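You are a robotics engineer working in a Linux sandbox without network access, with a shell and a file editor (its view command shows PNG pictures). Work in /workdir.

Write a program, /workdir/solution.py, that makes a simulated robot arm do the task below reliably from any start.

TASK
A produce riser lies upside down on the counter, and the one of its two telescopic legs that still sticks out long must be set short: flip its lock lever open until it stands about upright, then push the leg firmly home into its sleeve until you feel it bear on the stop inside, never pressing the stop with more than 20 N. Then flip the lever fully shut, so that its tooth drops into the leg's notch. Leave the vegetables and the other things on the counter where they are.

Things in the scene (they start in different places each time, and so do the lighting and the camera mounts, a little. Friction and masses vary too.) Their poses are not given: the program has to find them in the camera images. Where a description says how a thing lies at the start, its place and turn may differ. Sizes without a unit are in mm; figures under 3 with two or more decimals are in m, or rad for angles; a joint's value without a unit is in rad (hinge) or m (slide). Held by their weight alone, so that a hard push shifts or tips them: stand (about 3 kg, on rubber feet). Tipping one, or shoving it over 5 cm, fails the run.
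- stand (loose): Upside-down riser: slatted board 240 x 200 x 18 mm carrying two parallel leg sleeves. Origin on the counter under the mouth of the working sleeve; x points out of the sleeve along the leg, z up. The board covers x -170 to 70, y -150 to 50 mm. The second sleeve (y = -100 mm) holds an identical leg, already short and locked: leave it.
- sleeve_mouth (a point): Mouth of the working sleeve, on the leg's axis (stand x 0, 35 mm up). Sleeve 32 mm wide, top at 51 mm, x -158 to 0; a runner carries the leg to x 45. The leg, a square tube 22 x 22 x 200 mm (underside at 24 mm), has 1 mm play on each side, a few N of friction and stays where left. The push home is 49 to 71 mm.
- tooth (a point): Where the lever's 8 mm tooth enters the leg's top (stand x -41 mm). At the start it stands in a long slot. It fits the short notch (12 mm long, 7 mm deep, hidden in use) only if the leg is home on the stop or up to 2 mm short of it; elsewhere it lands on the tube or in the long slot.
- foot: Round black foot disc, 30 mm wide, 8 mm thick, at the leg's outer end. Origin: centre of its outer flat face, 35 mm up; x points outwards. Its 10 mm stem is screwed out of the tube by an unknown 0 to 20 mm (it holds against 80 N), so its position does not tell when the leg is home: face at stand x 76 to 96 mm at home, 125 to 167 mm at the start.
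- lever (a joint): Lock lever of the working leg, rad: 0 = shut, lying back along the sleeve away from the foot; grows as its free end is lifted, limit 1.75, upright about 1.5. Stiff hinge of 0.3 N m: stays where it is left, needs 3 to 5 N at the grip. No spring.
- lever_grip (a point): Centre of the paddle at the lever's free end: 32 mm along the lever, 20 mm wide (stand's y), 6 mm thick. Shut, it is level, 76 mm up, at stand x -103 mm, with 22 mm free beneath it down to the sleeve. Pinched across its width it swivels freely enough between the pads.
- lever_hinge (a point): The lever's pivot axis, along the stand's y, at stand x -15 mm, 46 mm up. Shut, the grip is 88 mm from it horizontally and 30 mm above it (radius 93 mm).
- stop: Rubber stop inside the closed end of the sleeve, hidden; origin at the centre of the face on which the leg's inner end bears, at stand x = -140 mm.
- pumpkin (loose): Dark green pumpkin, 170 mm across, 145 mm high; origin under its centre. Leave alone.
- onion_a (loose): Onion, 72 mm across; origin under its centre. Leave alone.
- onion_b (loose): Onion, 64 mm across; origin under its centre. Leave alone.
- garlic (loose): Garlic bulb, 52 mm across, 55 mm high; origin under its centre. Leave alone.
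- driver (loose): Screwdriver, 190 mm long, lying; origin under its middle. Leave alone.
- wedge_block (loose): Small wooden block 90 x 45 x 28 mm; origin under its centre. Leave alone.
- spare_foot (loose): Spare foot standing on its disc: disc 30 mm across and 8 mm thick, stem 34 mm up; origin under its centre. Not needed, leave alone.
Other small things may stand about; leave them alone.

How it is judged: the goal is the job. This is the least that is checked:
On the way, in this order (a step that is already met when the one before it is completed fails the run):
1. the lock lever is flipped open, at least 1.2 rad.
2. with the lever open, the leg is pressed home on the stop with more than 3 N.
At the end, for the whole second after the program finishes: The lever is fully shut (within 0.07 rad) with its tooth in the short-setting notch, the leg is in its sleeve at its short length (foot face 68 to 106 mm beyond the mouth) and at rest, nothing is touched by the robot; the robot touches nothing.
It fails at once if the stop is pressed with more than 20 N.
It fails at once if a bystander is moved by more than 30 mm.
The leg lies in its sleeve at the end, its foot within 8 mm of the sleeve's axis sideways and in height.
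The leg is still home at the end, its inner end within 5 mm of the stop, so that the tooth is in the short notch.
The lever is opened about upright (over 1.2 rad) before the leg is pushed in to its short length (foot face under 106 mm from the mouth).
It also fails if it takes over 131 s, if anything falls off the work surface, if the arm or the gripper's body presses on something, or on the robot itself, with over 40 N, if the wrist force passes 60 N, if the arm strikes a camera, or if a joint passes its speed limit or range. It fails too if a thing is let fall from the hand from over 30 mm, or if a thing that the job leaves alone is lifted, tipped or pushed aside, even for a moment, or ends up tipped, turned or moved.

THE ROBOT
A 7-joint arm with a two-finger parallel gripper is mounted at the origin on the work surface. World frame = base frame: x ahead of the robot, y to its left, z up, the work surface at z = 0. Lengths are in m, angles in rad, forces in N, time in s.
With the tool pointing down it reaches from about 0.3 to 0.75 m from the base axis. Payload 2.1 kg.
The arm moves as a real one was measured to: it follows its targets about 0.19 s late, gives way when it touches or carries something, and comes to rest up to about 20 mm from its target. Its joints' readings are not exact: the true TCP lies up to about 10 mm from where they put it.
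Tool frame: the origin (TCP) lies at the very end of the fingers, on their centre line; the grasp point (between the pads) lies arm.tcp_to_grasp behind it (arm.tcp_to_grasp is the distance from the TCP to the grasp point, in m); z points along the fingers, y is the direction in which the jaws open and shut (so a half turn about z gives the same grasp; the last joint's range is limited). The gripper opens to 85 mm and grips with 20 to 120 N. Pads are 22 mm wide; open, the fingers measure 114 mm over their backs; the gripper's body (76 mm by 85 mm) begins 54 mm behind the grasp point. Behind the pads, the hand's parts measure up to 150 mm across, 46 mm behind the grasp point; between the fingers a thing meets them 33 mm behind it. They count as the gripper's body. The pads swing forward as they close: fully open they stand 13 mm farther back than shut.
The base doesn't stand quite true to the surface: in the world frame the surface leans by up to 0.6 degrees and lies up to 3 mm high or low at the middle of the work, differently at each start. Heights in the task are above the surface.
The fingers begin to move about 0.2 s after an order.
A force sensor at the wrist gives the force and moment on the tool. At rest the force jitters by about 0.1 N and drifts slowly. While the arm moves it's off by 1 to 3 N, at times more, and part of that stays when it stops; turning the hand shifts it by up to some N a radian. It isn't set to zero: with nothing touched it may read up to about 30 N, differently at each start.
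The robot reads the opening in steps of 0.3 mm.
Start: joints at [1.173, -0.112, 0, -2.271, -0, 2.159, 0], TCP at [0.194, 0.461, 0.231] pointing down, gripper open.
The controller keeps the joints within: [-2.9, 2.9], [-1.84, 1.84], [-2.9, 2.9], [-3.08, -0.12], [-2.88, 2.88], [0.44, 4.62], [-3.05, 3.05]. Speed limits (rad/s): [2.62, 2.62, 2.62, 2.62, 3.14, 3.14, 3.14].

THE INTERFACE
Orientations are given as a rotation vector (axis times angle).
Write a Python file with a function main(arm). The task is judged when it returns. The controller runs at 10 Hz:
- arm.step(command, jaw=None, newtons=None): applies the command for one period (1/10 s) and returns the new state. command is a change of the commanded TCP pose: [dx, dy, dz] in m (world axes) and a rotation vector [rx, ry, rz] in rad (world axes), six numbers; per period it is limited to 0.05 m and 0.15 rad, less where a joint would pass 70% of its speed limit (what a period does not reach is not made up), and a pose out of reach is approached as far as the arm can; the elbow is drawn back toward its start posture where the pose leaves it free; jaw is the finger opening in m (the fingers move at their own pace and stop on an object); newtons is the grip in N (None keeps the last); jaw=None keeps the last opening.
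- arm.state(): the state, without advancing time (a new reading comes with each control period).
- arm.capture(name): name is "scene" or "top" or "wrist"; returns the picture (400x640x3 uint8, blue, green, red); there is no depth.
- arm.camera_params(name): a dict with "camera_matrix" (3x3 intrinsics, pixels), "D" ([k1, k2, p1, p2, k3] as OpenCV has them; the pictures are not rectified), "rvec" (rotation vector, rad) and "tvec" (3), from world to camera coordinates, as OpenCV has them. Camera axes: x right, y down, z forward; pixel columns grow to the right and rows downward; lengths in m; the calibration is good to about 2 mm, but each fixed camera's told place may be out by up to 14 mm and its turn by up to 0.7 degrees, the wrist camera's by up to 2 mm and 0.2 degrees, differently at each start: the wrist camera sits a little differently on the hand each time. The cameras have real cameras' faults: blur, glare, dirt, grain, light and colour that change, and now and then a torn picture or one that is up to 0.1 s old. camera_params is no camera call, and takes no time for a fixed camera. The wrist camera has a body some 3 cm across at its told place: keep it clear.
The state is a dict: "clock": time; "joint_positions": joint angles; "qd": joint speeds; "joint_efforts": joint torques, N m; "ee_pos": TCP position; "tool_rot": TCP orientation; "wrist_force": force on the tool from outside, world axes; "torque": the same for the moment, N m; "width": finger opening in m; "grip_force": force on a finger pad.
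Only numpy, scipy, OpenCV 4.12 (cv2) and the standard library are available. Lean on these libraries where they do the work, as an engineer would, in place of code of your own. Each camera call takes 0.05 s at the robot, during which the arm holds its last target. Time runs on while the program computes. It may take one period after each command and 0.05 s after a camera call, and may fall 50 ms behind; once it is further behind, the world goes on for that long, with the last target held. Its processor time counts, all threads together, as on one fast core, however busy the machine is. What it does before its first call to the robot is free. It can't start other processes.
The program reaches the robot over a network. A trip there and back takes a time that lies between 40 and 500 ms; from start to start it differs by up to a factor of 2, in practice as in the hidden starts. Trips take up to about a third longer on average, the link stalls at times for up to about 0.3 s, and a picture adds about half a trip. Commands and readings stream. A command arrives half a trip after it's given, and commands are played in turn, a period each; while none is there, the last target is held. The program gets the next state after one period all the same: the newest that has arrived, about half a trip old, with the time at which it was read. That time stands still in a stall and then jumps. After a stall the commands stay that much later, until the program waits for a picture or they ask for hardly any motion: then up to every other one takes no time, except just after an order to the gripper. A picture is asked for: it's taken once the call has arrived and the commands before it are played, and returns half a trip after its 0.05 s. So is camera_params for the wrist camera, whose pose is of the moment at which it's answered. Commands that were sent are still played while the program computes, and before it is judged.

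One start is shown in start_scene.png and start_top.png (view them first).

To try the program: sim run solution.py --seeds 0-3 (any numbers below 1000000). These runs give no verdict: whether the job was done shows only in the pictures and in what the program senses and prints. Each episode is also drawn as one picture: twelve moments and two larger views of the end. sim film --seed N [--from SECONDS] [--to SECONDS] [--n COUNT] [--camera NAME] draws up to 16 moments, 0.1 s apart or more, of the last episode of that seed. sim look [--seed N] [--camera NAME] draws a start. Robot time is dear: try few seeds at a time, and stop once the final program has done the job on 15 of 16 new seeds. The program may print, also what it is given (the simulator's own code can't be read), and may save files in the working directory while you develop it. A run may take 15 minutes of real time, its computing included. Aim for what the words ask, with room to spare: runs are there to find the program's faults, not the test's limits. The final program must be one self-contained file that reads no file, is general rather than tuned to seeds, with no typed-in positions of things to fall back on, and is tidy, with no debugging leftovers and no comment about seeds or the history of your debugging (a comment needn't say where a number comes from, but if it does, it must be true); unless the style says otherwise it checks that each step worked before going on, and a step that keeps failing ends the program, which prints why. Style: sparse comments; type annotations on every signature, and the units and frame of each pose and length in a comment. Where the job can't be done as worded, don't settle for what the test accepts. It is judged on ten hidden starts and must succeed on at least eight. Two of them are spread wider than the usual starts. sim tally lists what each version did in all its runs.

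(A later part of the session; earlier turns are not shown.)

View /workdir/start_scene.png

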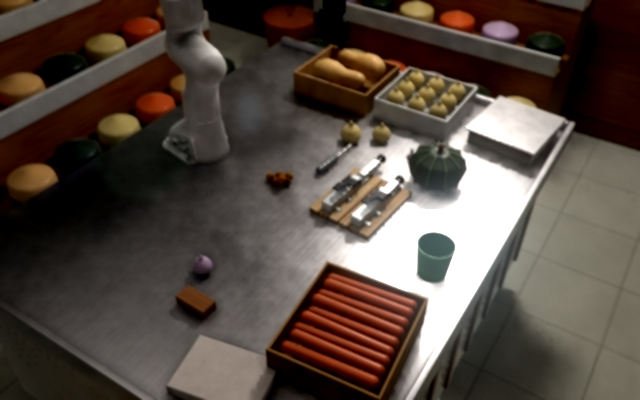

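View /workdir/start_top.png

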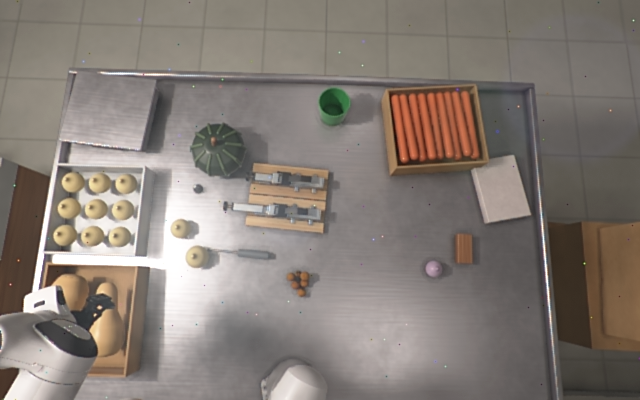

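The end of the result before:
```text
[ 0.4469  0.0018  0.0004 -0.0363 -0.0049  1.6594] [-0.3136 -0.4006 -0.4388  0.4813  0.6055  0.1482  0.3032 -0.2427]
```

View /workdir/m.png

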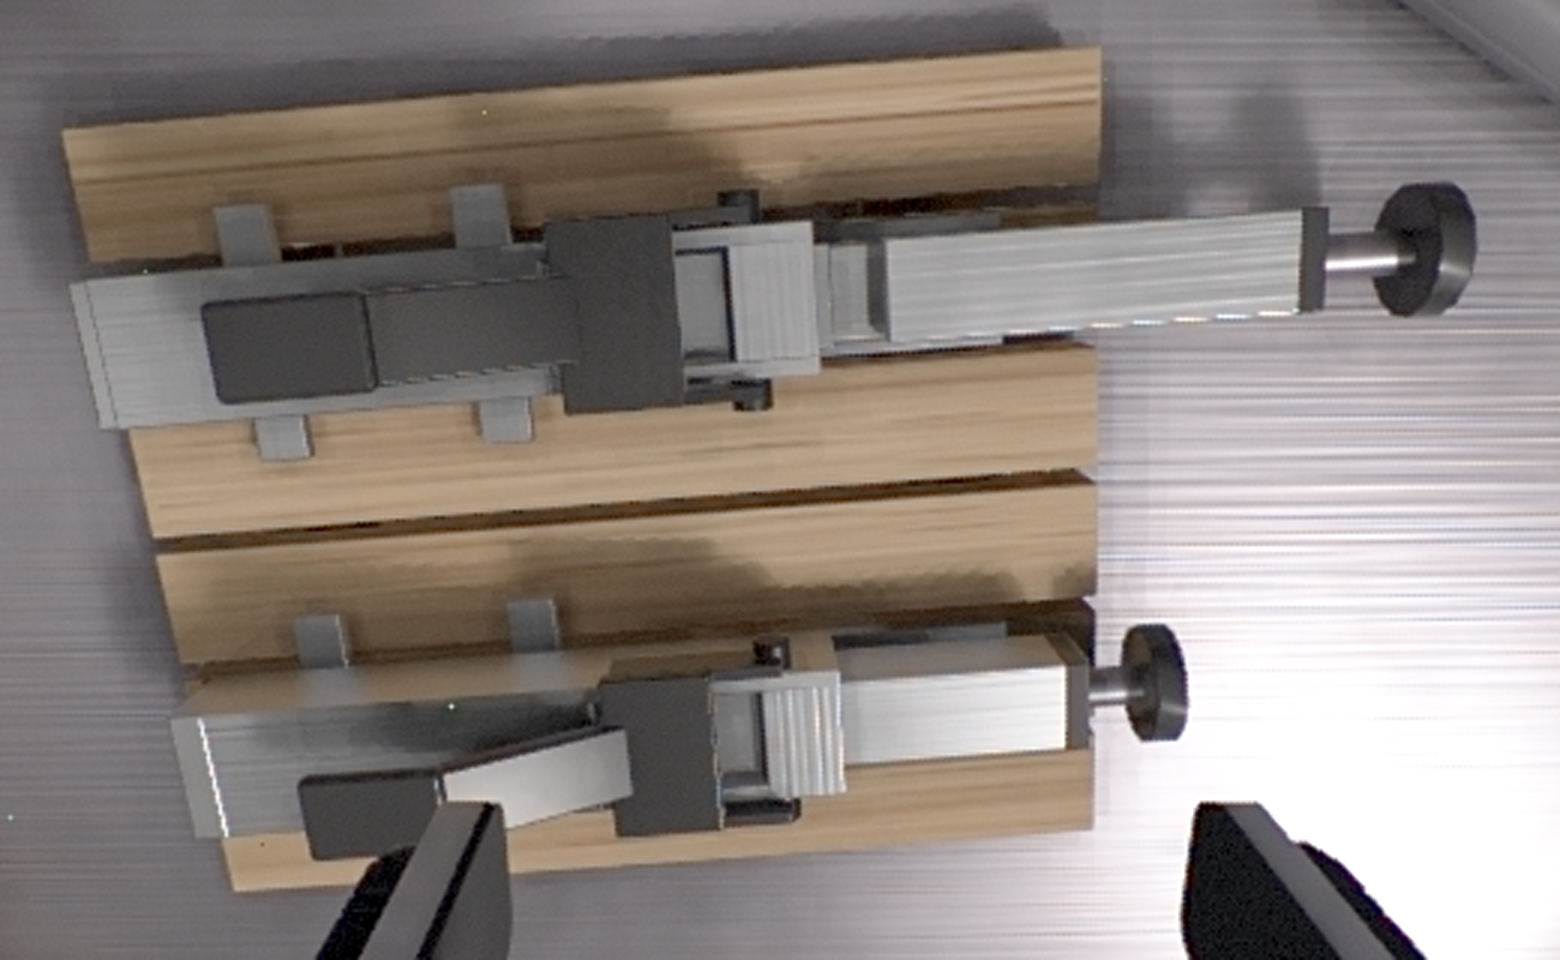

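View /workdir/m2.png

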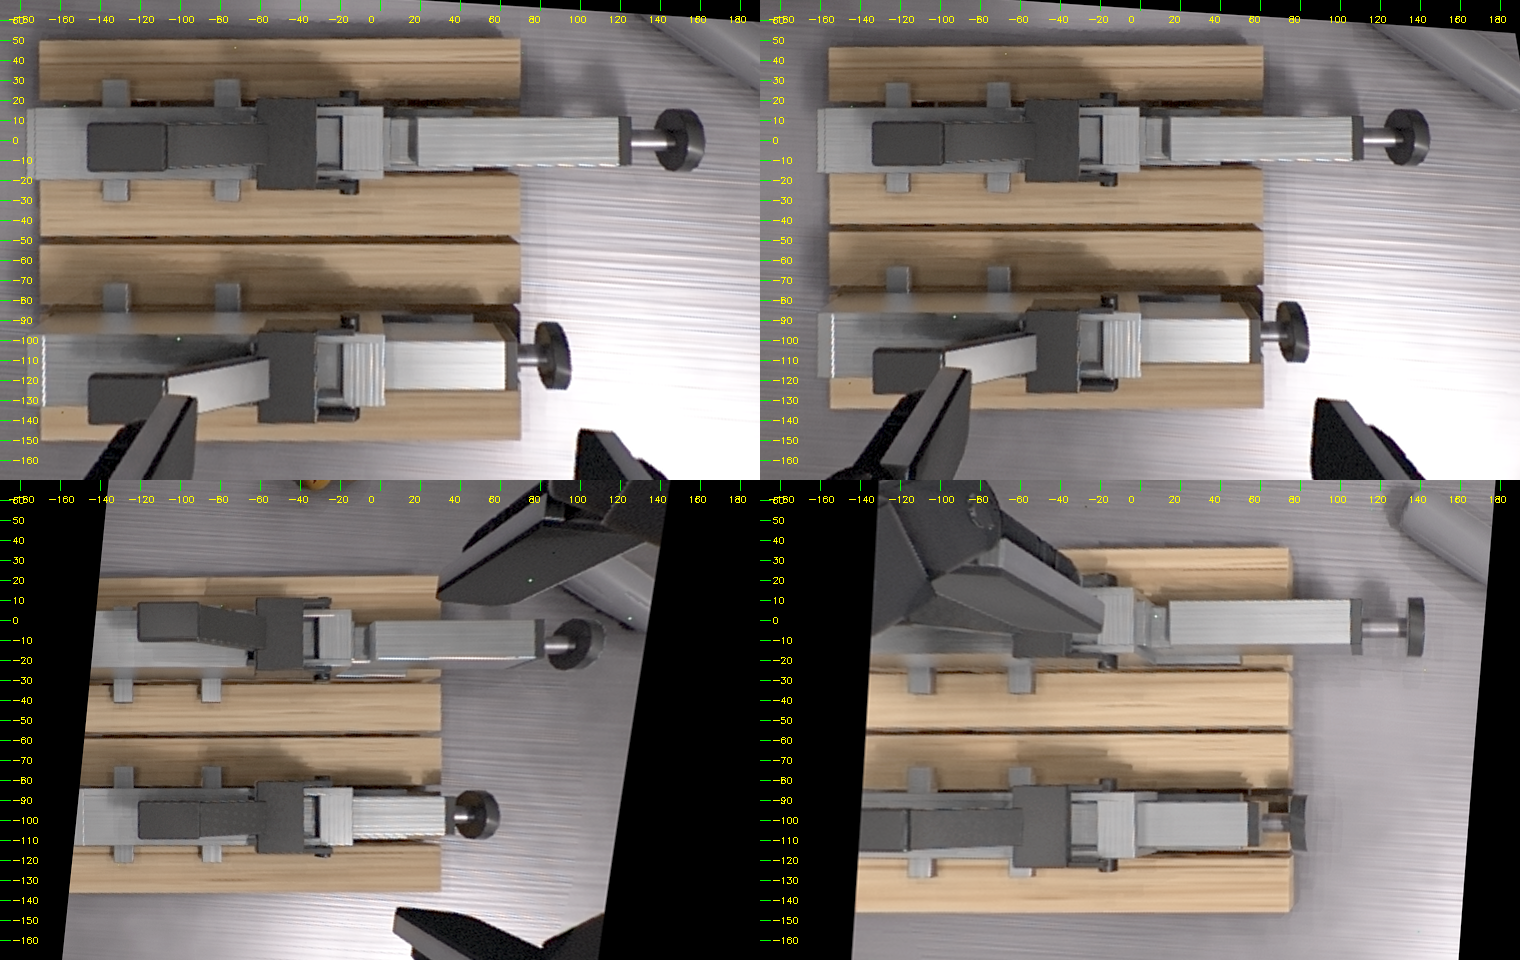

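```bash
cd /workdir; cat > vis.py <<'E'
from __future__ import annotations

from dataclasses import dataclass
from typing import Any

import cv2
import numpy as np
from scipy.ndimage import gaussian_filter1d, map_coordinates
from scipy.optimize import least_squares
from scipy.spatial.transform import Rotation

Array = np.ndarray

# Stand geometry: m, stand frame (x out of the working sleeve, z up).
BOARD_X, BOARD_Y, BOARD_TOP = (-0.170, 0.070), (-0.150, 0.050), 0.018
BOARD_CENTRE = np.array([-0.050, -0.050, BOARD_TOP])
SLEEVE_YS = (0.0, -0.100)
PADDLE_X, PADDLE_HALF_WIDTH, PADDLE_TOP = (-0.119, -0.087), 0.010, 0.079
TUBE_TOP, TUBE_END_HOME = 0.046, 0.060
LEG_AXIS_Z, FOOT_RADIUS, FOOT_THICKNESS = 0.035, 0.015, 0.008


class StepFailed(Exception):
    """A step of the job could not be done; the message says why."""


@dataclass(frozen=True)
class Pose:
    """A frame in the world: origin in m, and rotation."""

    pos: Array
    rot: Rotation

    def to_world(self, points: Any) -> Array:
        return self.rot.apply(points) + self.pos

    def to_local(self, points: Any) -> Array:
        return self.rot.inv().apply(np.asarray(points) - self.pos)

    def yaw(self) -> float:
        x_axis = self.rot.apply([1.0, 0.0, 0.0])
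        return float(np.arctan2(x_axis[1], x_axis[0]))


class View:
    """An undistorted picture with its camera, as brightness and wood-colour maps."""

    def __init__(self, image: Array, params: dict[str, Any], shows_fingers: bool) -> None:
        self.matrix = np.asarray(params["camera_matrix"], float)
        rot = Rotation.from_rotvec(np.ravel(params["rvec"])).inv()
        self.camera = Pose(-rot.apply(np.ravel(params["tvec"])), rot)
        self.shows_fingers = shows_fingers
        clean = cv2.undistort(cv2.medianBlur(image, 3), self.matrix, np.asarray(params["D"], float))
        self.image = clean
        log = np.log(clean.astype(np.float32) + 12.0)
        self.light = log.mean(axis=2)
        self.wood = log[..., 2] - log[..., 0]

    def project(self, points: Array) -> Array:
        """World points (m) to pixels (column, row)."""
        rays = self.camera.to_local(points) @ self.matrix.T
        return rays[:, :2] / rays[:, 2:]

    def sees(self, pixels: Array, margin: float = 0.0) -> Array:
        """Whether pixels lie in the picture and clear of the open fingers."""
        u, v = pixels[..., 0], pixels[..., 1]
        rows, cols = self.light.shape
        seen = (u > 4 + margin) & (u < cols - 5 - margin) & (v > 4 + margin) & (v < rows - 5 - margin)
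        if self.shows_fingers:
            seen &= (v < 268 - margin) | ((u > 262 + margin) & (u < 450 - margin))
        return seen

    def sample(self, channel: Array, pixels: Array) -> Array:
        return map_coordinates(channel, [pixels[..., 1], pixels[..., 0]], order=1, mode="nearest")


def board_template(yaw: float, cell: float) -> tuple[Array, Array]:
    """Expected wood map and its mask round the board's centre, on a world grid of `cell` m."""
    half = int(0.19 / cell)
    gx, gy = np.meshgrid(*[np.arange(-half, half + 1) * cell] * 2)
    x = np.cos(yaw) * gx + np.sin(yaw) * gy
    y = -np.sin(yaw) * gx + np.cos(yaw) * gy
    wood = (np.abs(x) < 0.120) & (np.abs(y) < 0.100) & (np.abs(np.abs(y) - 0.050) > 0.018)
    mask = (np.abs(x) < 0.145) & (np.abs(y) < 0.125)
    return wood.astype(np.float32), mask.astype(np.float32)


def match_board(view: View, centre: Array, reach: float, yaws: Array, cell: float) -> tuple[Pose, float]:
    """Coarse stand pose within `reach` m of the world point `centre`, and its correlation."""
    half = int((reach + 0.19) / cell)
    gx, gy = np.meshgrid(*[np.arange(-half, half + 1) * cell] * 2)
    grid = np.c_[gx.ravel() + centre[0], gy.ravel() + centre[1], np.full(gx.size, BOARD_TOP)]
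    pixels = view.project(grid).reshape(*gx.shape, 2)
    seen = view.sees(pixels)
    wood = view.sample(cv2.GaussianBlur(view.wood, (0, 0), 1.0), pixels)
    wood = np.clip(wood - np.percentile(wood[seen], 30), 0.0, 0.45)
    wood[~seen] = 0.15
    best = (-1.0, 0.0, np.zeros(2))
    for yaw in yaws:
        template, mask = board_template(yaw, cell)
        template = mask * (template - (template * mask).sum() / mask.sum())
        total = cv2.matchTemplate(wood, mask, cv2.TM_CCORR)
        spread = cv2.matchTemplate(wood * wood, mask, cv2.TM_CCORR) - total**2 / mask.sum()
        norm = np.sqrt((np.maximum(spread, 0.0) + 0.002 * mask.sum()) * (template**2).sum())
        _, score, _, at = cv2.minMaxLoc(cv2.matchTemplate(wood, template, cv2.TM_CCORR) / norm)
        if score > best[0]:
            best = (score, yaw, (np.array(at) + len(mask) // 2 - half) * cell + centre[:2])
    score, yaw, middle = best
    turns = [Rotation.from_euler("z", yaw + half_turn) for half_turn in (0.0, np.pi)]
    poses = [Pose(np.r_[middle, BOARD_TOP] - rot.apply(BOARD_CENTRE), rot) for rot in turns]
    return max(poses, key=lambda pose: lever_contrast(view, pose)), score


def lever_contrast(view: View, stand: Pose) -> float:
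    """How much darker the levers are than the bare tubes: tells the board's two ends apart."""
    def brightness(xs: Array, z: float) -> float:
        points = [(x, y + dy, z) for x in xs for y in SLEEVE_YS for dy in (-0.004, 0.0, 0.004)]
        return float(view.sample(view.light, view.project(stand.to_world(points))).mean())

    levers = brightness(np.linspace(-0.115, -0.091, 7), PADDLE_TOP) + brightness(np.linspace(-0.052, -0.034, 7), 0.058)
    return brightness(np.linspace(-0.012, 0.048, 14), TUBE_TOP) - levers / 2


def model_edges(lever_shut: bool) -> tuple[Array, Array, Array]:
    """Points on the stand's edges (m, stand frame), their inward normals, and which are wood."""
    points, normals, wooden = [], [], []

    def outline(xs: tuple[float, float], ys: tuple[float, float], z: float, step: float, is_wood: bool) -> None:
        along_x = np.arange(xs[0] + 0.004, xs[1] - 0.003, step)
        along_y = np.arange(ys[0] + 0.004, ys[1] - 0.003, step / 2)
        found = [((x, y, z), (0, sign, 0)) for x in along_x for y, sign in zip(ys, (1, -1))]
        ends = list(zip(xs, (1, -1)))[: 2 if is_wood else 1]
        found += [((x, y, z), (sign, 0, 0)) for y in along_y for x, sign in ends]
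        points.extend(point for point, _ in found)
        normals.extend(normal for _, normal in found)
        wooden.extend([is_wood] * len(found))

    outline(BOARD_X, BOARD_Y, BOARD_TOP, 0.005, True)
    for y in SLEEVE_YS[0 if lever_shut else 1:]:
        outline(PADDLE_X, (y - PADDLE_HALF_WIDTH, y + PADDLE_HALF_WIDTH), PADDLE_TOP, 0.002, False)
    return np.array(points), np.array(normals, float), np.array(wooden)


def behind_sleeves(points: Array, eye: Array) -> Array:
    """Whether a sleeve or leg hides board points from `eye` (all m, stand frame)."""
    share = np.linspace(0.0, 0.036, 7)[:, None, None] / (eye[2] - BOARD_TOP)
    ray = points + share * (eye - points)
    off_axis = np.min([np.abs(ray[..., 1] - y) for y in SLEEVE_YS], axis=0)
    return (off_axis < 0.021).any(axis=0)


@dataclass(frozen=True)
class Fit:
    stand: Pose
    support: float  # share of the visible model edge points that the picture confirms
    support_x: int  # number of confirmed points that fix the position along the leg


def fit_stand(view: View, guess: Pose, lever_shut: bool, spans: tuple[int, ...], dbg=None) -> Fit:
    """Refine the stand's pose on its edges, searching `spans` pixels to each side in turn."""
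    all_points, all_normals, all_wooden = model_edges(lever_shut)
    level = Rotation.from_euler("z", guess.yaw())

    def pose_of(change: Array) -> Pose:
        return Pose(guess.pos + change[:3], Rotation.from_rotvec(change[3:]) * level)

    change = np.zeros(6)
    for span in spans:
        stand = pose_of(change)
        eye = stand.to_local(view.camera.pos)
        pixels = view.project(stand.to_world(all_points))
        # Only true outlines are used: where a side face shows, the edge is ambiguous.
        to_eye = eye - all_points
        usable = np.sum(to_eye * all_normals, axis=1) > np.where(all_wooden, -0.01, -0.1) * to_eye[:, 2]
        usable &= view.sees(pixels, 3.0) & ~(all_wooden & behind_sleeves(all_points, eye))
        if usable.sum() < 30:
            return Fit(guess, 0.0, 0)
        points, normals, wooden, pixels = all_points[usable], all_normals[usable], all_wooden[usable], pixels[usable]
        along = view.project(stand.to_world(points + 0.001 * np.cross(normals, [0, 0, 1]))) - pixels
        across = along[:, ::-1] * [1, -1] / np.linalg.norm(along, axis=1, keepdims=True)
        inward = view.project(stand.to_world(points + 0.001 * normals)) - pixels
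        across *= np.sign(np.sum(across * inward, axis=1, keepdims=True))
        offsets = np.arange(-span - 3, span + 3.01, 0.25)
        probes = pixels[:, None] + offsets[None, :, None] * across[:, None]
        profile = np.where(wooden[:, None], view.sample(view.wood, probes), -view.sample(view.light, probes))
        slope = gaussian_filter1d(profile, 4.0, axis=1, order=1)[:, 12:-12] * 4
        found = slope.max(axis=1) > 0.03
        edge = pixels + offsets[12:-12][slope.argmax(axis=1), None] * across

        def misfit(trial: Array) -> Array:
            return np.sum((view.project(pose_of(trial).to_world(points)) - edge) * across, axis=1)

        def residuals(trial: Array) -> Array:
            scale = max(0.7, span / 5)
            errors = misfit(trial)[found] / scale
            robust = np.sign(errors) * np.sqrt(np.log1p(errors**2))
            return np.r_[0.5 * robust, trial / [0.02, 0.02, 0.01, 0.008, 0.008, 0.1]]

        change = least_squares(residuals, change, x_scale=0.01, max_nfev=12).x
    confirmed = found & (np.abs(misfit(change)) < 1.5)
    if dbg is not None: dbg.update(edge=edge,ok=confirmed,mis=misfit(change),wooden=wooden,normals=normals,points=points,found=found)
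    return Fit(pose_of(change), float(confirmed.mean()), int(np.sum(confirmed & (normals[:, 0] != 0))))
E
cat > a2.py <<'E'
import pickle,time
from vis import *
np.set_printoptions(precision=4,suppress=True,linewidth=200)
D=pickle.load(open('d/p0.pkl','rb'))
for n in('scene','top'):
    t=time.process_time();v=View(*D[n],False); p,s=match_board(v,np.array([.5,0]),.35,np.radians(np.arange(0,180,5)),.006);print(n,p.pos,p.yaw(),s,lever_contrast(v,p),time.process_time()-t)
out=[]
for im,c,s in D['shots'][1:]+D['shots'][1:2]:
    t=time.process_time();v=View(im,c,True); q,sc=match_board(v,p.to_world(BOARD_CENTRE),.06,p.yaw()+np.radians(np.arange(-10,11,2)),.003)
    d={};f=fit_stand(v,q,True,(12,6,3),d)
    print(q.pos,q.yaw(),sc,lever_contrast(v,q),'|',f.stand.pos,f.stand.rot.as_euler('zyx'),f.support,f.support_x,time.process_time()-t)
    o=v.image.copy()
    if d:
      for e,k in zip(d['edge'],d['ok']): cv2.circle(o,tuple(np.round(e).astype(int).tolist()),1,(0,255,0) if k else (0,0,255),-1)
    out.append(o)
cv2.imwrite('m.png',np.vstack([np.hstack(out[i:i+2]) for i in (0,2,4)]))
E
python3 a2.py
```

View /workdir/m.png

```text
scene [ 0.5422 -0.1295  0.    ] -1.4835298641951804 0.48521390557289124 0.24351096153259277 0.07749730599999993
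top [ 0.4398 -0.0025  0.    ] 1.6580627893946132 0.7973925471305847 1.0874226093292236 0.07212423700000015
[0.4488 0.0005 0.    ] 1.6580627893946132 0.7624202966690063 1.0067074298858643 | [ 0.4473 -0.0011  0.0032] [ 1.6594 -0.0135 -0.0157] 0.9371428571428572 63 0.12722286300000007
[0.4443 0.0015 0.    ] 1.6929693744345 0.7181692719459534 0.9009189605712891 | [0.446  0.0003 0.0015] [ 1.662  -0.0155 -0.0024] 0.9117647058823529 53 0.1266494950000001
[0.4473 0.0015 0.    ] 1.6929693744345 0.59111487865448 0.9736900329589844 | [0.4493 0.0011 0.0037] [ 1.6671 -0.0004 -0.0053] 0.9662921348314607 31 0.1043282539999999
[0.4488 0.0005 0.    ] 1.6580627893946132 0.7135723233222961 1.1093311309814453 | [0.4454 0.001  0.0037] [ 1.6605 -0.0143 -0.0028] 0.8876404494382022 62 0.12014957000000015
[0.4473 0.0045 0.    ] 1.6929693744345 0.7312930226325989 0.8039648532867432 | [0.4488 0.0048 0.0054] [ 1.664  -0.0077 -0.0028] 0.8378378378378378 0 0.10810579599999981
[0.4488 0.0005 0.    ] 1.6580627893946132 0.7624202966690063 1.0067074298858643 | [ 0.4473 -0.0011  0.0032] [ 1.6594 -0.0135 -0.0157] 0.9371428571428572 63 0.11791868199999977
```

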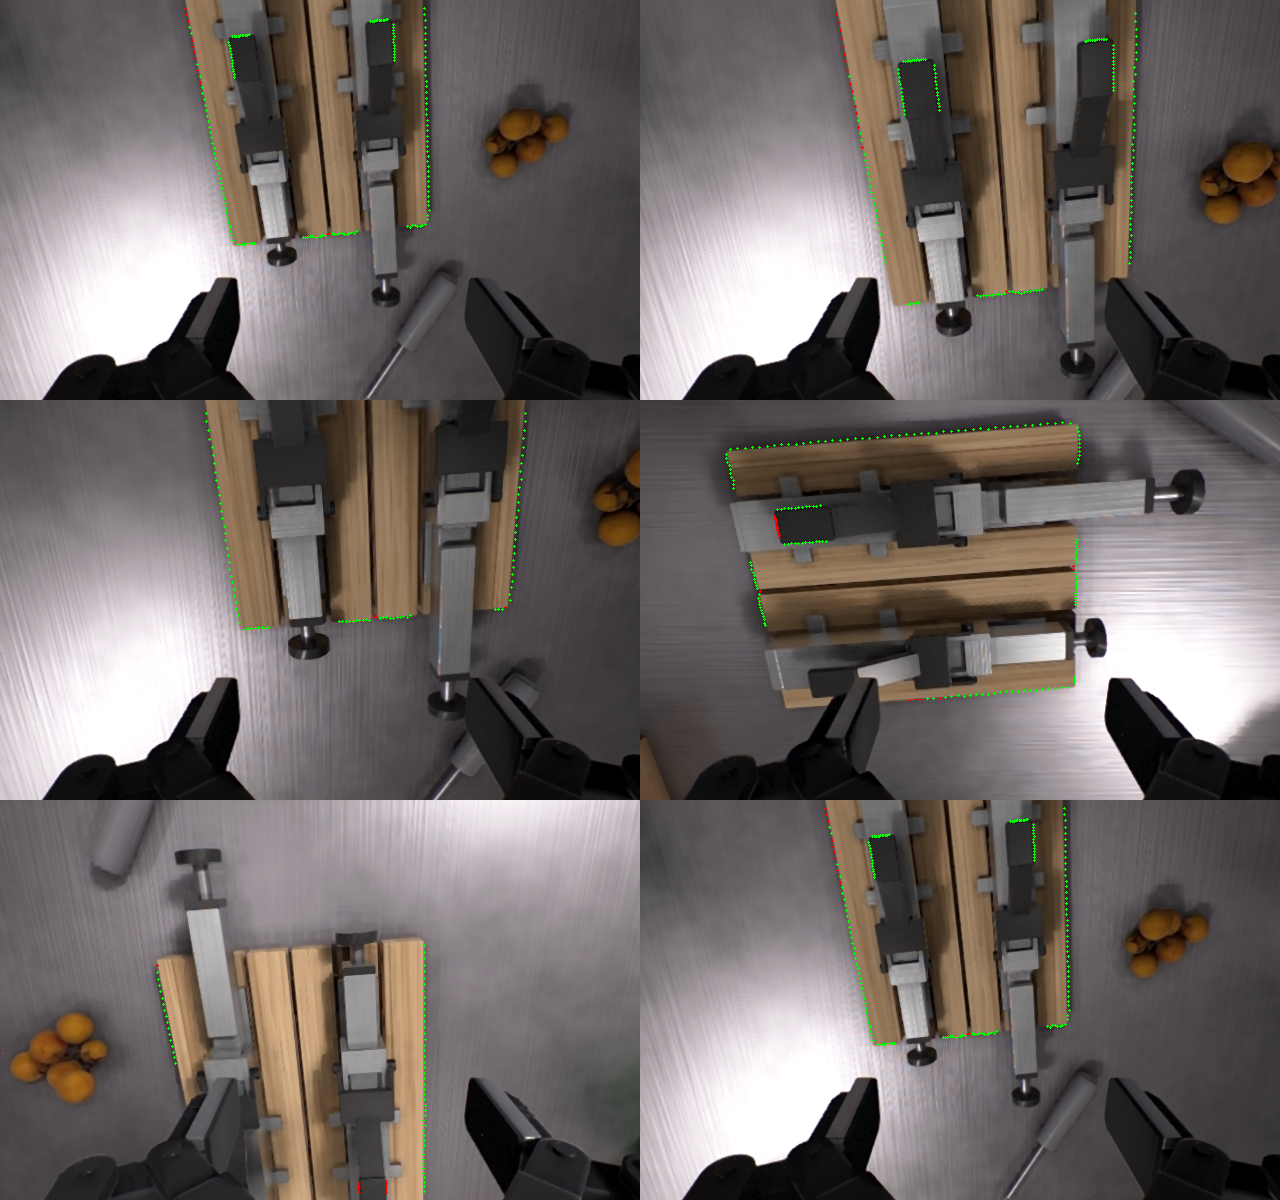

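```bash
cd /workdir; cat > ctl.py <<'E'


def measure_leg(view: View, stand: Pose) -> tuple[float, float]:
    """Stand x (m) of the working tube's outer end and of the foot's face, seen from above."""
    step = 0.0005
    xs = np.arange(0.035, 0.190, step)

    def brightness(ys: tuple[float, ...], z: float) -> Array:
        points = stand.to_world([(x, y, z) for y in ys for x in xs])
        return view.sample(view.light, view.project(points)).reshape(len(ys), -1).mean(axis=0)

    def dark_band(profile: Array, width: float) -> tuple[Array, Array]:
        """Steps down into and up out of a dark band that ends at each x."""
        slope = gaussian_filter1d(profile, 1.5, order=1)
        return -np.roll(slope, round(width / step)), slope

    cap = dark_band(brightness((-0.008, -0.006, 0.006, 0.008), TUBE_TOP), CAP_LENGTH)
    disc = dark_band(brightness((-0.010, -0.008, 0.008, 0.010), TUBE_TOP), FOOT_THICKNESS)
    cap_score, disc_score = (np.sqrt(np.maximum(band, 0.0)).sum(axis=0) for band in (cap, disc))
    gap = xs[None, :] - xs[:, None]
    possible = (gap > 0.014) & (gap < 0.038) & (xs[:, None] > 0.054) & (xs[:, None] < 0.137)
    score = np.where(possible, cap_score[:, None] + disc_score[None, :], 0.0)
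    end, face = np.unravel_index(score.argmax(), score.shape)
    return float(xs[end]), float(xs[face])


class Hand:
    """Drives the TCP to goals, trimming out the arm's offset from what it is told."""

    def __init__(self, arm: Any) -> None:
        self.arm = arm
        self.state = arm.state()
        self.goal = self.sent = self.pose
        self.trims = [np.zeros(6)]  # offsets added to the goal so far: m and rad, world axes
        self.force_zero = np.zeros(3)
        self.forces = [np.asarray(self.state["wrist_force"])]
        self.lag = 8  # periods from a command to its showing in the state

    @property
    def pose(self) -> Pose:
        return Pose(np.asarray(self.state["ee_pos"]), Rotation.from_rotvec(self.state["tool_rot"]))

    def force(self, periods: int = 3) -> Array:
        """Recent contact force on the tool: N, world axes."""
        return np.mean(self.forces[-periods:], axis=0) - self.force_zero

    def error(self) -> Array:
        """Goal minus measured pose: m and rad, world axes."""
        pose = self.pose
        return np.r_[self.goal.pos - pose.pos, (self.goal.rot * pose.rot.inv()).as_rotvec()]

    def step(self, goal: Pose, hold: Array | None = None, nudge: Array | None = None, jaw: float | None = None) -> None:
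        """One period toward `goal`. `hold` (3x3) picks the world directions whose error is
        trimmed out, along with the orientation's; `nudge` (m, world) is added to the trim."""
        self.goal = goal
        trim = self.trims[-1].copy()
        if hold is not None:
            under_way = trim - self.trims[max(-self.lag, -len(self.trims))]
            left = self.error() - under_way
            trim += 0.3 * np.r_[hold @ left[:3], left[3:]]
        if nudge is not None:
            trim[:3] += nudge
        self.trims.append(np.clip(trim, -MAX_TRIM, MAX_TRIM))
        target = Pose(goal.pos + self.trims[-1][:3], Rotation.from_rotvec(self.trims[-1][3:]) * goal.rot)
        command = np.r_[target.pos - self.sent.pos, (target.rot * self.sent.rot.inv()).as_rotvec()]
        self.state = self.arm.step(command, jaw=jaw, newtons=None if jaw is None else GRIP_FORCE)
        self.sent = target
        self.forces.append(np.asarray(self.state["wrist_force"]))

    def wait(self, periods: int) -> None:
        for _ in range(periods):
            self.step(self.goal)

    def move(self, goal: Pose, speed: float, force_limit: float | None = None, jaw: float | None = None) -> None:
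        """Straight move at a mean `speed` (m/s); with a `force_limit` (N) it is held on its line."""
        start = self.goal
        shift, turn = goal.pos - start.pos, (goal.rot * start.rot.inv()).as_rotvec()
        periods = int(max(np.linalg.norm(shift) / speed, np.linalg.norm(turn) / 0.7, 0.4) / PERIOD) + 1
        hold = None if force_limit is None else across(shift)
        for i in range(1, periods + 1):
            share = (1 - np.cos(np.pi * i / periods)) / 2
            way = Pose(start.pos + share * shift, Rotation.from_rotvec(share * turn) * start.rot)
            self.step(way, hold, jaw=jaw if i == 1 else None)
            self.guard(force_limit)
        for _ in range(self.lag):
            self.step(goal, hold)
            self.guard(force_limit)

    def guard(self, force_limit: float | None) -> None:
        if force_limit is not None and np.linalg.norm(self.force()) > force_limit:
            raise StepFailed("the hand met something on its way")

    def settle(self, tolerance: float, force_limit: float | None = None) -> None:
        """Trim until the TCP is within `tolerance` (m) of the goal."""
        good = 0
        for _ in range(45):
            error = self.error()
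            good = good + 1 if np.linalg.norm(error[:3]) < tolerance and np.linalg.norm(error[3:]) < 0.02 else 0
            if good >= 3:
                return
            self.step(self.goal, np.eye(3))
            self.guard(force_limit)
        if np.linalg.norm(self.error()[:3]) > 3 * tolerance:
            raise StepFailed("the arm does not come to its goal")

    def zero_force(self) -> None:
        self.wait(4)
        self.force_zero = np.mean(self.forces[-4:], axis=0)

    def set_jaw(self, width: float) -> float:
        """Order an opening (m) and return the one at which the fingers come to rest."""
        self.step(self.goal, jaw=width)
        self.wait(self.lag)
        widths, clock = [], None
        for _ in range(30):
            if self.state["clock"] != clock:
                widths.append(self.state["width"])
                clock = self.state["clock"]
            if len(widths) >= 3 and np.ptp(widths[-3:]) < 0.0005:
                break
            self.wait(1)
        return float(self.state["width"])

    def look(self) -> View:
        """A wrist picture, taken at rest."""
        self.wait(3)
        image = self.arm.capture("wrist")
        view = View(image, self.arm.camera_params("wrist"), shows_fingers=True)
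        self.state = self.arm.state()
        return view


def across(direction: Array) -> Array:
    """Projector onto the plane square to `direction`."""
    unit = direction / max(np.linalg.norm(direction), 1e-9)
    return np.eye(3) - np.outer(unit, unit)


def tool_pose(stand: Pose, point: Any) -> Pose:
    """TCP at `point` (m, stand frame), pointing down, jaws across the leg, camera on the foot's side."""
    return Pose(stand.to_world(point), Rotation.from_euler("xz", [np.pi, stand.yaw() + np.pi]))


def lever_point(angle: float) -> Array:
    """TCP position (m, stand frame) while it pinches the paddle at lever `angle` (rad)."""
    slant = angle + LEVER_SLANT
    return HINGE + LEVER_RADIUS * np.array([-np.cos(slant), 0.0, np.sin(slant)]) - [0.0, 0.0, PINCH_DEPTH]


def lever_angle(point: Array) -> float:
    """Lever angle (rad) for a pinching TCP at `point` (m, stand frame)."""
    arm = point + [0.0, 0.0, PINCH_DEPTH] - HINGE
    return float(np.arctan2(arm[2], -arm[0]) - LEVER_SLANT)


def find_from_above(hand: Hand) -> Pose:
    """Coarse stand pose from the top camera; also times the link to the robot."""
    params = hand.arm.camera_params("top")
    for _ in range(4):
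        view = View(hand.arm.capture("top"), params, shows_fingers=False)
        stand, score = match_board(view, WORKSPACE_CENTRE, 0.33, np.radians(np.arange(0, 180, 5)), 0.006)
        print("top",stand.pos,stand.yaw(),score)
        if score > 0.55:
            return stand
    raise StepFailed("the riser is not to be seen in the top camera")


def time_link(hand: Hand) -> None:
    """Set the hand's lag from the time that a call to the robot takes."""
    clocks = []
    for _ in range(4):
        hand.arm.camera_params("wrist")
        clocks.append(hand.arm.state()["clock"])
    hand.lag = int(np.clip(np.ceil((np.median(np.diff(clocks)) + 0.3) / PERIOD), 4, 11))
    print('lag',hand.lag,np.diff(clocks))


def survey(hand: Hand, stand: Pose) -> Pose:
    """Fly over the coarsely known stand and fix its pose with the wrist camera."""
    for _ in range(3):
        hand.move(tool_pose(stand, SURVEY_POINT), 0.2)
        view = hand.look()
        yaws = stand.yaw() + np.radians(np.arange(-12, 13, 3))
        guess, score = match_board(view, stand.to_world(BOARD_CENTRE), 0.08, yaws, 0.004)
        fit = fit_stand(view, guess, True, (12, 6, 3))
        print("survey",score,fit.support,fit.support_x,fit.stand.pos,fit.stand.rot.as_euler('zyx'))
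        if score > 0.45 and fit.is_good():
            if np.cos(fit.stand.yaw() - stand.yaw()) > 0:
                return fit.stand
            stand = fit.stand
    raise StepFailed("the wrist camera does not confirm the riser's place")


def refit(hand: Hand, stand: Pose, lever_shut: bool) -> tuple[Pose, View]:
    """The stand's pose as seen from where the hand is now, and the picture."""
    for _ in range(3):
        view = hand.look()
        fit = fit_stand(view, stand, lever_shut, (12, 6, 3))
        print("refit",fit.support,fit.support_x,fit.stand.pos,fit.stand.rot.as_euler('zyx'))
        if fit.is_good():
            return fit.stand, view
    raise StepFailed("the riser's edges are not found where it should be")


def pinch_lever(hand: Hand, stand: Pose, angle: float) -> None:
    """Come down on the paddle, which stands at `angle` (rad), and pinch it across its width."""
    point = lever_point(angle)
    hand.move(tool_pose(stand, point + [0.0, 0.0, 0.045]), 0.12, jaw=JAW_CLEAR)
    hand.settle(0.005)
    hand.zero_force()
    hand.move(tool_pose(stand, point), 0.04, force_limit=10.0)
    hand.settle(0.002, force_limit=10.0)
    hand.zero_force()
    width = hand.set_jaw(0.0)
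    print('pinch',hand.state['clock'],width,stand.to_local(hand.pose.pos)-point,hand.force())
    if abs(width - 2 * PADDLE_HALF_WIDTH) > 0.004:
        raise StepFailed(f"the fingers closed to {width * 1000:.0f} mm, not on the paddle")


def swing_lever(hand: Hand, stand: Pose, start: float, end: float, stop_force: float) -> float:
    """Carry the pinched paddle round its hinge until it is at `end` or resists with `stop_force` (N).
    Returns the lever's angle (rad)."""
    sense = np.sign(end - start)
    ordered = start
    for _ in range(200):
        angle = lever_angle(stand.to_local(hand.pose.pos))
        slant = angle + LEVER_SLANT
        tangent = sense * stand.rot.apply([np.sin(slant), 0.0, np.cos(slant)])
        force = hand.force()
        if sense * (angle - end) > 0 or -force @ tangent > stop_force or sense * (ordered - end) > 0.4:
            break
        rate = 0.35 if abs(end - ordered) > 0.15 and sense * (end - ordered) > 0 else 0.12
        ordered += sense * rate * PERIOD
        give = np.clip(YIELD * across(tangent) @ force, -0.001, 0.001)
        hand.step(tool_pose(stand, lever_point(ordered)), np.zeros((3, 3)), give)
    hand.wait(hand.lag)
    angle = lever_angle(stand.to_local(hand.pose.pos))
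    print('swing',hand.state['clock'],angle,ordered,stand.rot.inv().apply(hand.force()))
    return angle


def let_go(hand: Hand, stand: Pose) -> None:
    """Take the strain off the paddle, open the fingers and rise clear of the lever."""
    hand.goal = Pose(hand.pose.pos, hand.goal.rot)
    hand.trims.append(np.r_[np.zeros(3), hand.trims[-1][3:]])
    hand.set_jaw(JAW_CLEAR)
    x, y, _ = stand.to_local(hand.goal.pos)
    hand.move(tool_pose(stand, [x, y, CLEAR_HEIGHT]), 0.1)


def open_lever(hand: Hand, stand: Pose) -> float:
    pinch_lever(hand, stand, 0.0)
    angle = swing_lever(hand, stand, 0.0, OPEN_ANGLE, 18.0)
    let_go(hand, stand)
    return angle


def push_leg(hand: Hand, stand: Pose) -> None:
    hand.move(tool_pose(stand, LEG_VIEW_POINT), 0.12, jaw=JAW_OPEN)
    stand, view = refit(hand, stand, False)
    end, face = measure_leg(view, stand)
    print('leg',end,face)
    home = face - (end - TUBE_END_HOME) + PAD_HALF_WIDTH
    x = face + PAD_HALF_WIDTH + 0.018
    hand.move(tool_pose(stand, [x, 0, CLEAR_HEIGHT]), 0.12, jaw=0.0)
    hand.move(tool_pose(stand, [x, 0, 0.075]), 0.12)
    hand.settle(0.004)
    hand.zero_force()
    hand.move(tool_pose(stand, [x, 0, PUSH_HEIGHT]), 0.04, force_limit=8.0)
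    hand.settle(0.003, 8.0)
    hand.zero_force()
    axis = stand.rot.apply([1.0, 0, 0])
    slide = []
    for _ in range(300):
        left = stand.to_local(hand.pose.pos)[0] - home
        f = hand.force() @ axis
        if 0.008 < left < 0.035: slide.append(f)
        if f > (np.median(slide) + 7 if slide else 12): break
        x -= PERIOD * (0.015 if left > 0.018 else 0.004)
        hand.step(tool_pose(stand, [x, 0, PUSH_HEIGHT]), across(axis))
    hand.wait(hand.lag)
    print('push',hand.state['clock'],np.median(slide),hand.force()@axis,stand.to_local(hand.pose.pos)[0] - home,x-home)
    hand.move(tool_pose(stand, [home+0.02, 0, PUSH_HEIGHT]), 0.05)
    hand.move(tool_pose(stand, [home+0.02, 0, CLEAR_HEIGHT]), 0.12)


def main(arm: Any) -> None:
    hand = Hand(arm)
    stand = find_from_above(hand)
    time_link(hand)
    stand = survey(hand, stand)
    hand.move(tool_pose(stand, LEVER_VIEW_POINT), 0.12)
    stand, _ = refit(hand, stand, True)
    angle = open_lever(hand, stand)
    push_leg(hand, stand)
    hand.move(tool_pose(stand, [0.0,0,CLEAR_HEIGHT]), 0.12, jaw=JAW_OPEN)
    stand2, view = refit(hand, stand, False)
    print('leg',measure_leg(view,stand2))
    pinch_lever(hand, stand, angle)
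    swing_lever(hand, stand, angle, -0.05, 11.0)
    let_go(hand, stand)
    hand.move(tool_pose(stand, LEVER_VIEW_POINT), 0.12, jaw=JAW_OPEN)
    refit(hand, stand, True)
E
python3 - <<'E'
v=open('/workdir/vis.py').read()
v=v.replace('''0.035, 0.015, 0.008
''','''0.035, 0.015, 0.008
CAP_LENGTH = 0.005
HINGE = np.array([-0.015, 0.0, 0.046])
LEVER_RADIUS, LEVER_SLANT = float(np.hypot(0.088, 0.030)), float(np.arctan2(0.030, 0.088))

# TCP places: m, stand frame.
SURVEY_POINT = (-0.040, -0.040, 0.260)
LEVER_VIEW_POINT = (-0.095, -0.015, 0.160)
LEG_VIEW_POINT = (0.050, -0.015, 0.185)
CLEAR_HEIGHT = 0.185
PUSH_HEIGHT = 0.031
PINCH_DEPTH = 0.013  # m from the paddle's centre down to the TCP

WORKSPACE_CENTRE = np.array([0.5, 0.0])  # m, world x and y
PERIOD = 0.1  # s
PAD_HALF_WIDTH, JAW_CLEAR, JAW_OPEN = 0.011, 0.055, 0.085  # m
GRIP_FORCE = 20.0  # N
OPEN_ANGLE = 1.45  # rad
YIELD = 0.00008  # m per N and period
MAX_TRIM = np.array([0.03, 0.03, 0.03, 0.08, 0.08, 0.08])  # m and rad
''')
v=v.replace('''position along the leg
''','''position along the leg

    def is_good(self) -> bool:
        return self.support > 0.55 and self.support_x >= 10
''')
open('/workdir/solution.py','w').write(v+open('/workdir/ctl.py').read())
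E
cat > tail.py <<'E'


_main = main
def main(arm):
    import pickle, os, time
    np.set_printoptions(precision=4,suppress=True,linewidth=200)
    L={'steps':[],'shots':[],'fits':[]}
    class P:
        tcp_to_grasp=arm.tcp_to_grasp
        def state(s): return arm.state()
        def step(s,c,jaw=None,newtons=None):
            import sys
            f=sys._getframe(2); names=[]
            while f is not None and len(names)<3: names.append(f.f_code.co_name); f=f.f_back
            st=arm.step(c,jaw=jaw,newtons=newtons); L['steps'].append((np.array(c),jaw,st,names)); return st
        def capture(s,n):
            im=arm.capture(n); L['shots'].append([n,im,arm.camera_params(n) if n!='wrist' else None,arm.state()['clock']]); return im
        def camera_params(s,n):
            p=arm.camera_params(n)
            if L['shots'] and L['shots'][-1][2] is None: L['shots'][-1][2]=p
            return p
    global fit_stand
    _f=fit_stand
    def fit_stand(view,guess,shut,*a,**k):
        r=_f(view,guess,shut,*a,**k); L['fits'].append((len(L['shots'])-1,shut,guess.pos,guess.rot.as_rotvec(),r.stand.pos,r.stand.rot.as_rotvec())); return r
    L['s0']=arm.state()
    try: _main(P())
    finally:
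        n='d/run_%d.pkl'%(int(time.time()*1000)%10**9); pickle.dump(L,open(n,'wb')); print(n)
E
cat solution.py tail.py > dev.py; sim run dev.py --seeds 0
```

```text
seed 0: stopped at 13.58 s: the program stopped with an error, or used up its computing time (13.58 s, 0.13 s of it while the program computed)
  peaks (forces smoothed over 0.04 s; joint_speed as a share of its limit): {'wrist_N': 4.43, 'joint_speed': 0.6}
  printed:
    Traceback (most recent call last):
      File "/workdir/dev.py", line 554, in main
        try: _main(P())
             ~~~~~^^^^^
      File "/workdir/dev.py", line 517, in main
        stand, _ = refit(hand, stand, True)
                   ~~~~~^^^^^^^^^^^^^^^^^^^
      File "/workdir/dev.py", line 426, in refit
        raise StepFailed("the riser's edges are not found where it should be")
    program.StepFailed: the riser's edges are not found where it should be
    top [ 0.5298 -0.0536  0.    ] 1.1344640137963142 0.7909440994262695
    lag 7 [0.3416 0.3167 0.35  ]
    survey 0.7385466694831848 0.9545454545454546 37 [ 0.5261 -0.0481  0.0045] [ 1.181  -0.0033  0.0003]
    refit 0.0 0 [ 0.5261 -0.0481  0.0045] [ 1.181  -0.0033  0.0003]
    refit 0.0 0 [ 0.5261 -0.0481  0.0045] [ 1.181  -0.0033  0.0003]
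    refit 0.0 0 [ 0.5261 -0.0481  0.0045] [ 1.181  -0.0033  0.0003]
    d/run_219597423.pkl
seed 0 drawn, picture: /workdir/pics/film_2_0.png
1 run
```

```bash
cd /workdir; cat > show.py <<'E'
import pickle,sys,glob,os,cv2,numpy as np
import solution as S, vis
from scipy.spatial.transform import Rotation as R
np.set_printoptions(precision=4,suppress=True,linewidth=200)
fn=sys.argv[1] if len(sys.argv)>1 else max(glob.glob('d/run*'),key=os.path.getmtime)
L=pickle.load(open(fn,'rb'))
out=[]
for k,shut,gp,gr,p,r in L['fits']:
    n,im,c,t=L['shots'][k]; v=S.View(im,c,True); o=v.image.copy()
    P=S.model_edges(shut)[0]
    for e in v.project(S.Pose(p,R.from_rotvec(r)).to_world(P)): cv2.circle(o,tuple(np.round(e).astype(int).tolist()),0,(0,255,0),-1)
    cv2.putText(o,'%.1f'%t,(5,20),0,.6,(0,255,255)); out.append(o)
while len(out)%2: out.append(out[0]*0)
cv2.imwrite('m.png',np.vstack([np.hstack(out[i:i+2]) for i in range(0,len(out),2)]))
E
python3 show.py
```

View /workdir/m.png

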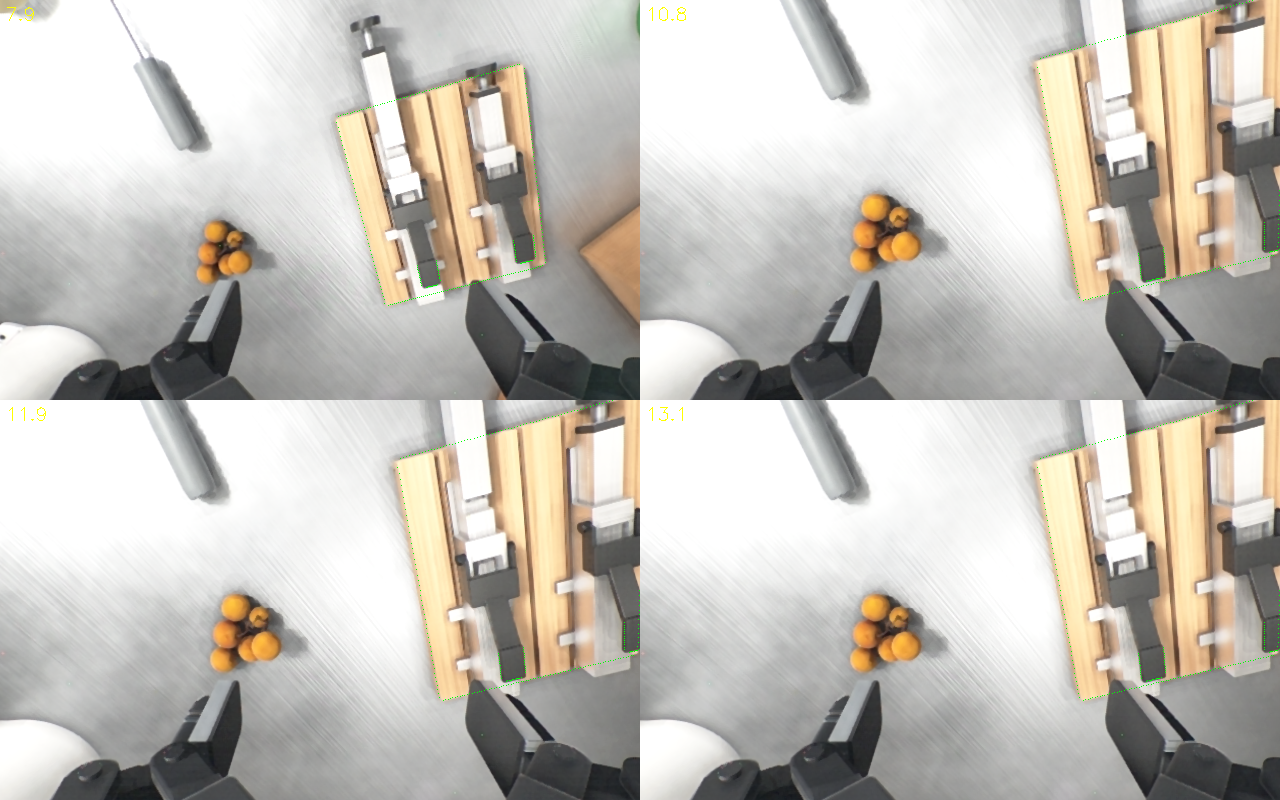

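```bash
cd /workdir; python3 - <<'E'
s=open('solution.py').read()
s=s.replace('''        shift, turn = goal.pos - start.pos, (goal.rot * start.rot.inv()).as_rotvec()
''','''        shift, turn = goal.pos - start.pos, (goal.rot * start.rot.inv()).as_rotvec()
        swing = np.arctan2(goal.pos[1], goal.pos[0]) - np.arctan2(start.pos[1], start.pos[0])
        if abs(self.state["joint_positions"][6] + swing - turn[2]) > np.pi:  # the last joint must go the long way
            turn *= 1 - 2 * np.pi / np.linalg.norm(turn)
''')
open('solution.py','w').write(s)
E
cat solution.py tail.py > dev.py; sim run dev.py --seeds 0; python3 show.py
```

View /workdir/m.png

```text
seed 0: stopped at 35.02 s: the program stopped with an error, or used up its computing time (35.02 s, 0.12 s of it while the program computed)
  peaks (forces smoothed over 0.04 s; joint_speed as a share of its limit): {'wrist_N': 10.96, 'joint_speed': 0.18}
  printed:
    Traceback (most recent call last):
      File "/workdir/dev.py", line 557, in main
        try: _main(P())
             ~~~~~^^^^^
      File "/workdir/dev.py", line 522, in main
        push_leg(hand, stand)
        ~~~~~~~~^^^^^^^^^^^^^
      File "/workdir/dev.py", line 487, in push_leg
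        stand, view = refit(hand, stand, False)
                      ~~~~~^^^^^^^^^^^^^^^^^^^^
      File "/workdir/dev.py", line 429, in refit
        raise StepFailed("the riser's edges are not found where it should be")
    program.StepFailed: the riser's edges are not found where it should be
    top [ 0.5298 -0.0536  0.    ] 1.1344640137963142 0.7909440994262695
    lag 7 [0.3416 0.3167 0.35  ]
    survey 0.7066583633422852 0.9111111111111111 91 [ 0.5236 -0.0584  0.0088] [ 1.2015 -0.0028 -0.0099]
    refit 0.8662790697674418 58 [ 0.5211 -0.0556  0.0085] [ 1.2085 -0.0034 -0.0119]
    pinch 18.9083 0.01944 [ 0.0004  0.0015 -0.    ] [-5.655   2.1116  5.2352]
    swing 27.2333 1.538054901118116 1.7859999999999998 [-5.0224 -0.0931  3.577 ]
    refit 0.9682539682539683 0 [ 0.5259 -0.0573  0.013 ] [ 1.2107 -0.0003 -0.0002]
    refit 0.9682539682539683 0 [ 0.5259 -0.0573  0.013 ] [ 1.2099 -0.0005  0.0004]
    refit 0.9682539682539683 0 [ 0.5259 -0.0573  0.0131] [ 1.2102 -0.0004  0.0001]
    d/run_219683803.pkl
seed 0 drawn, picture: /workdir/pics/film_3_0.png
1 run
```

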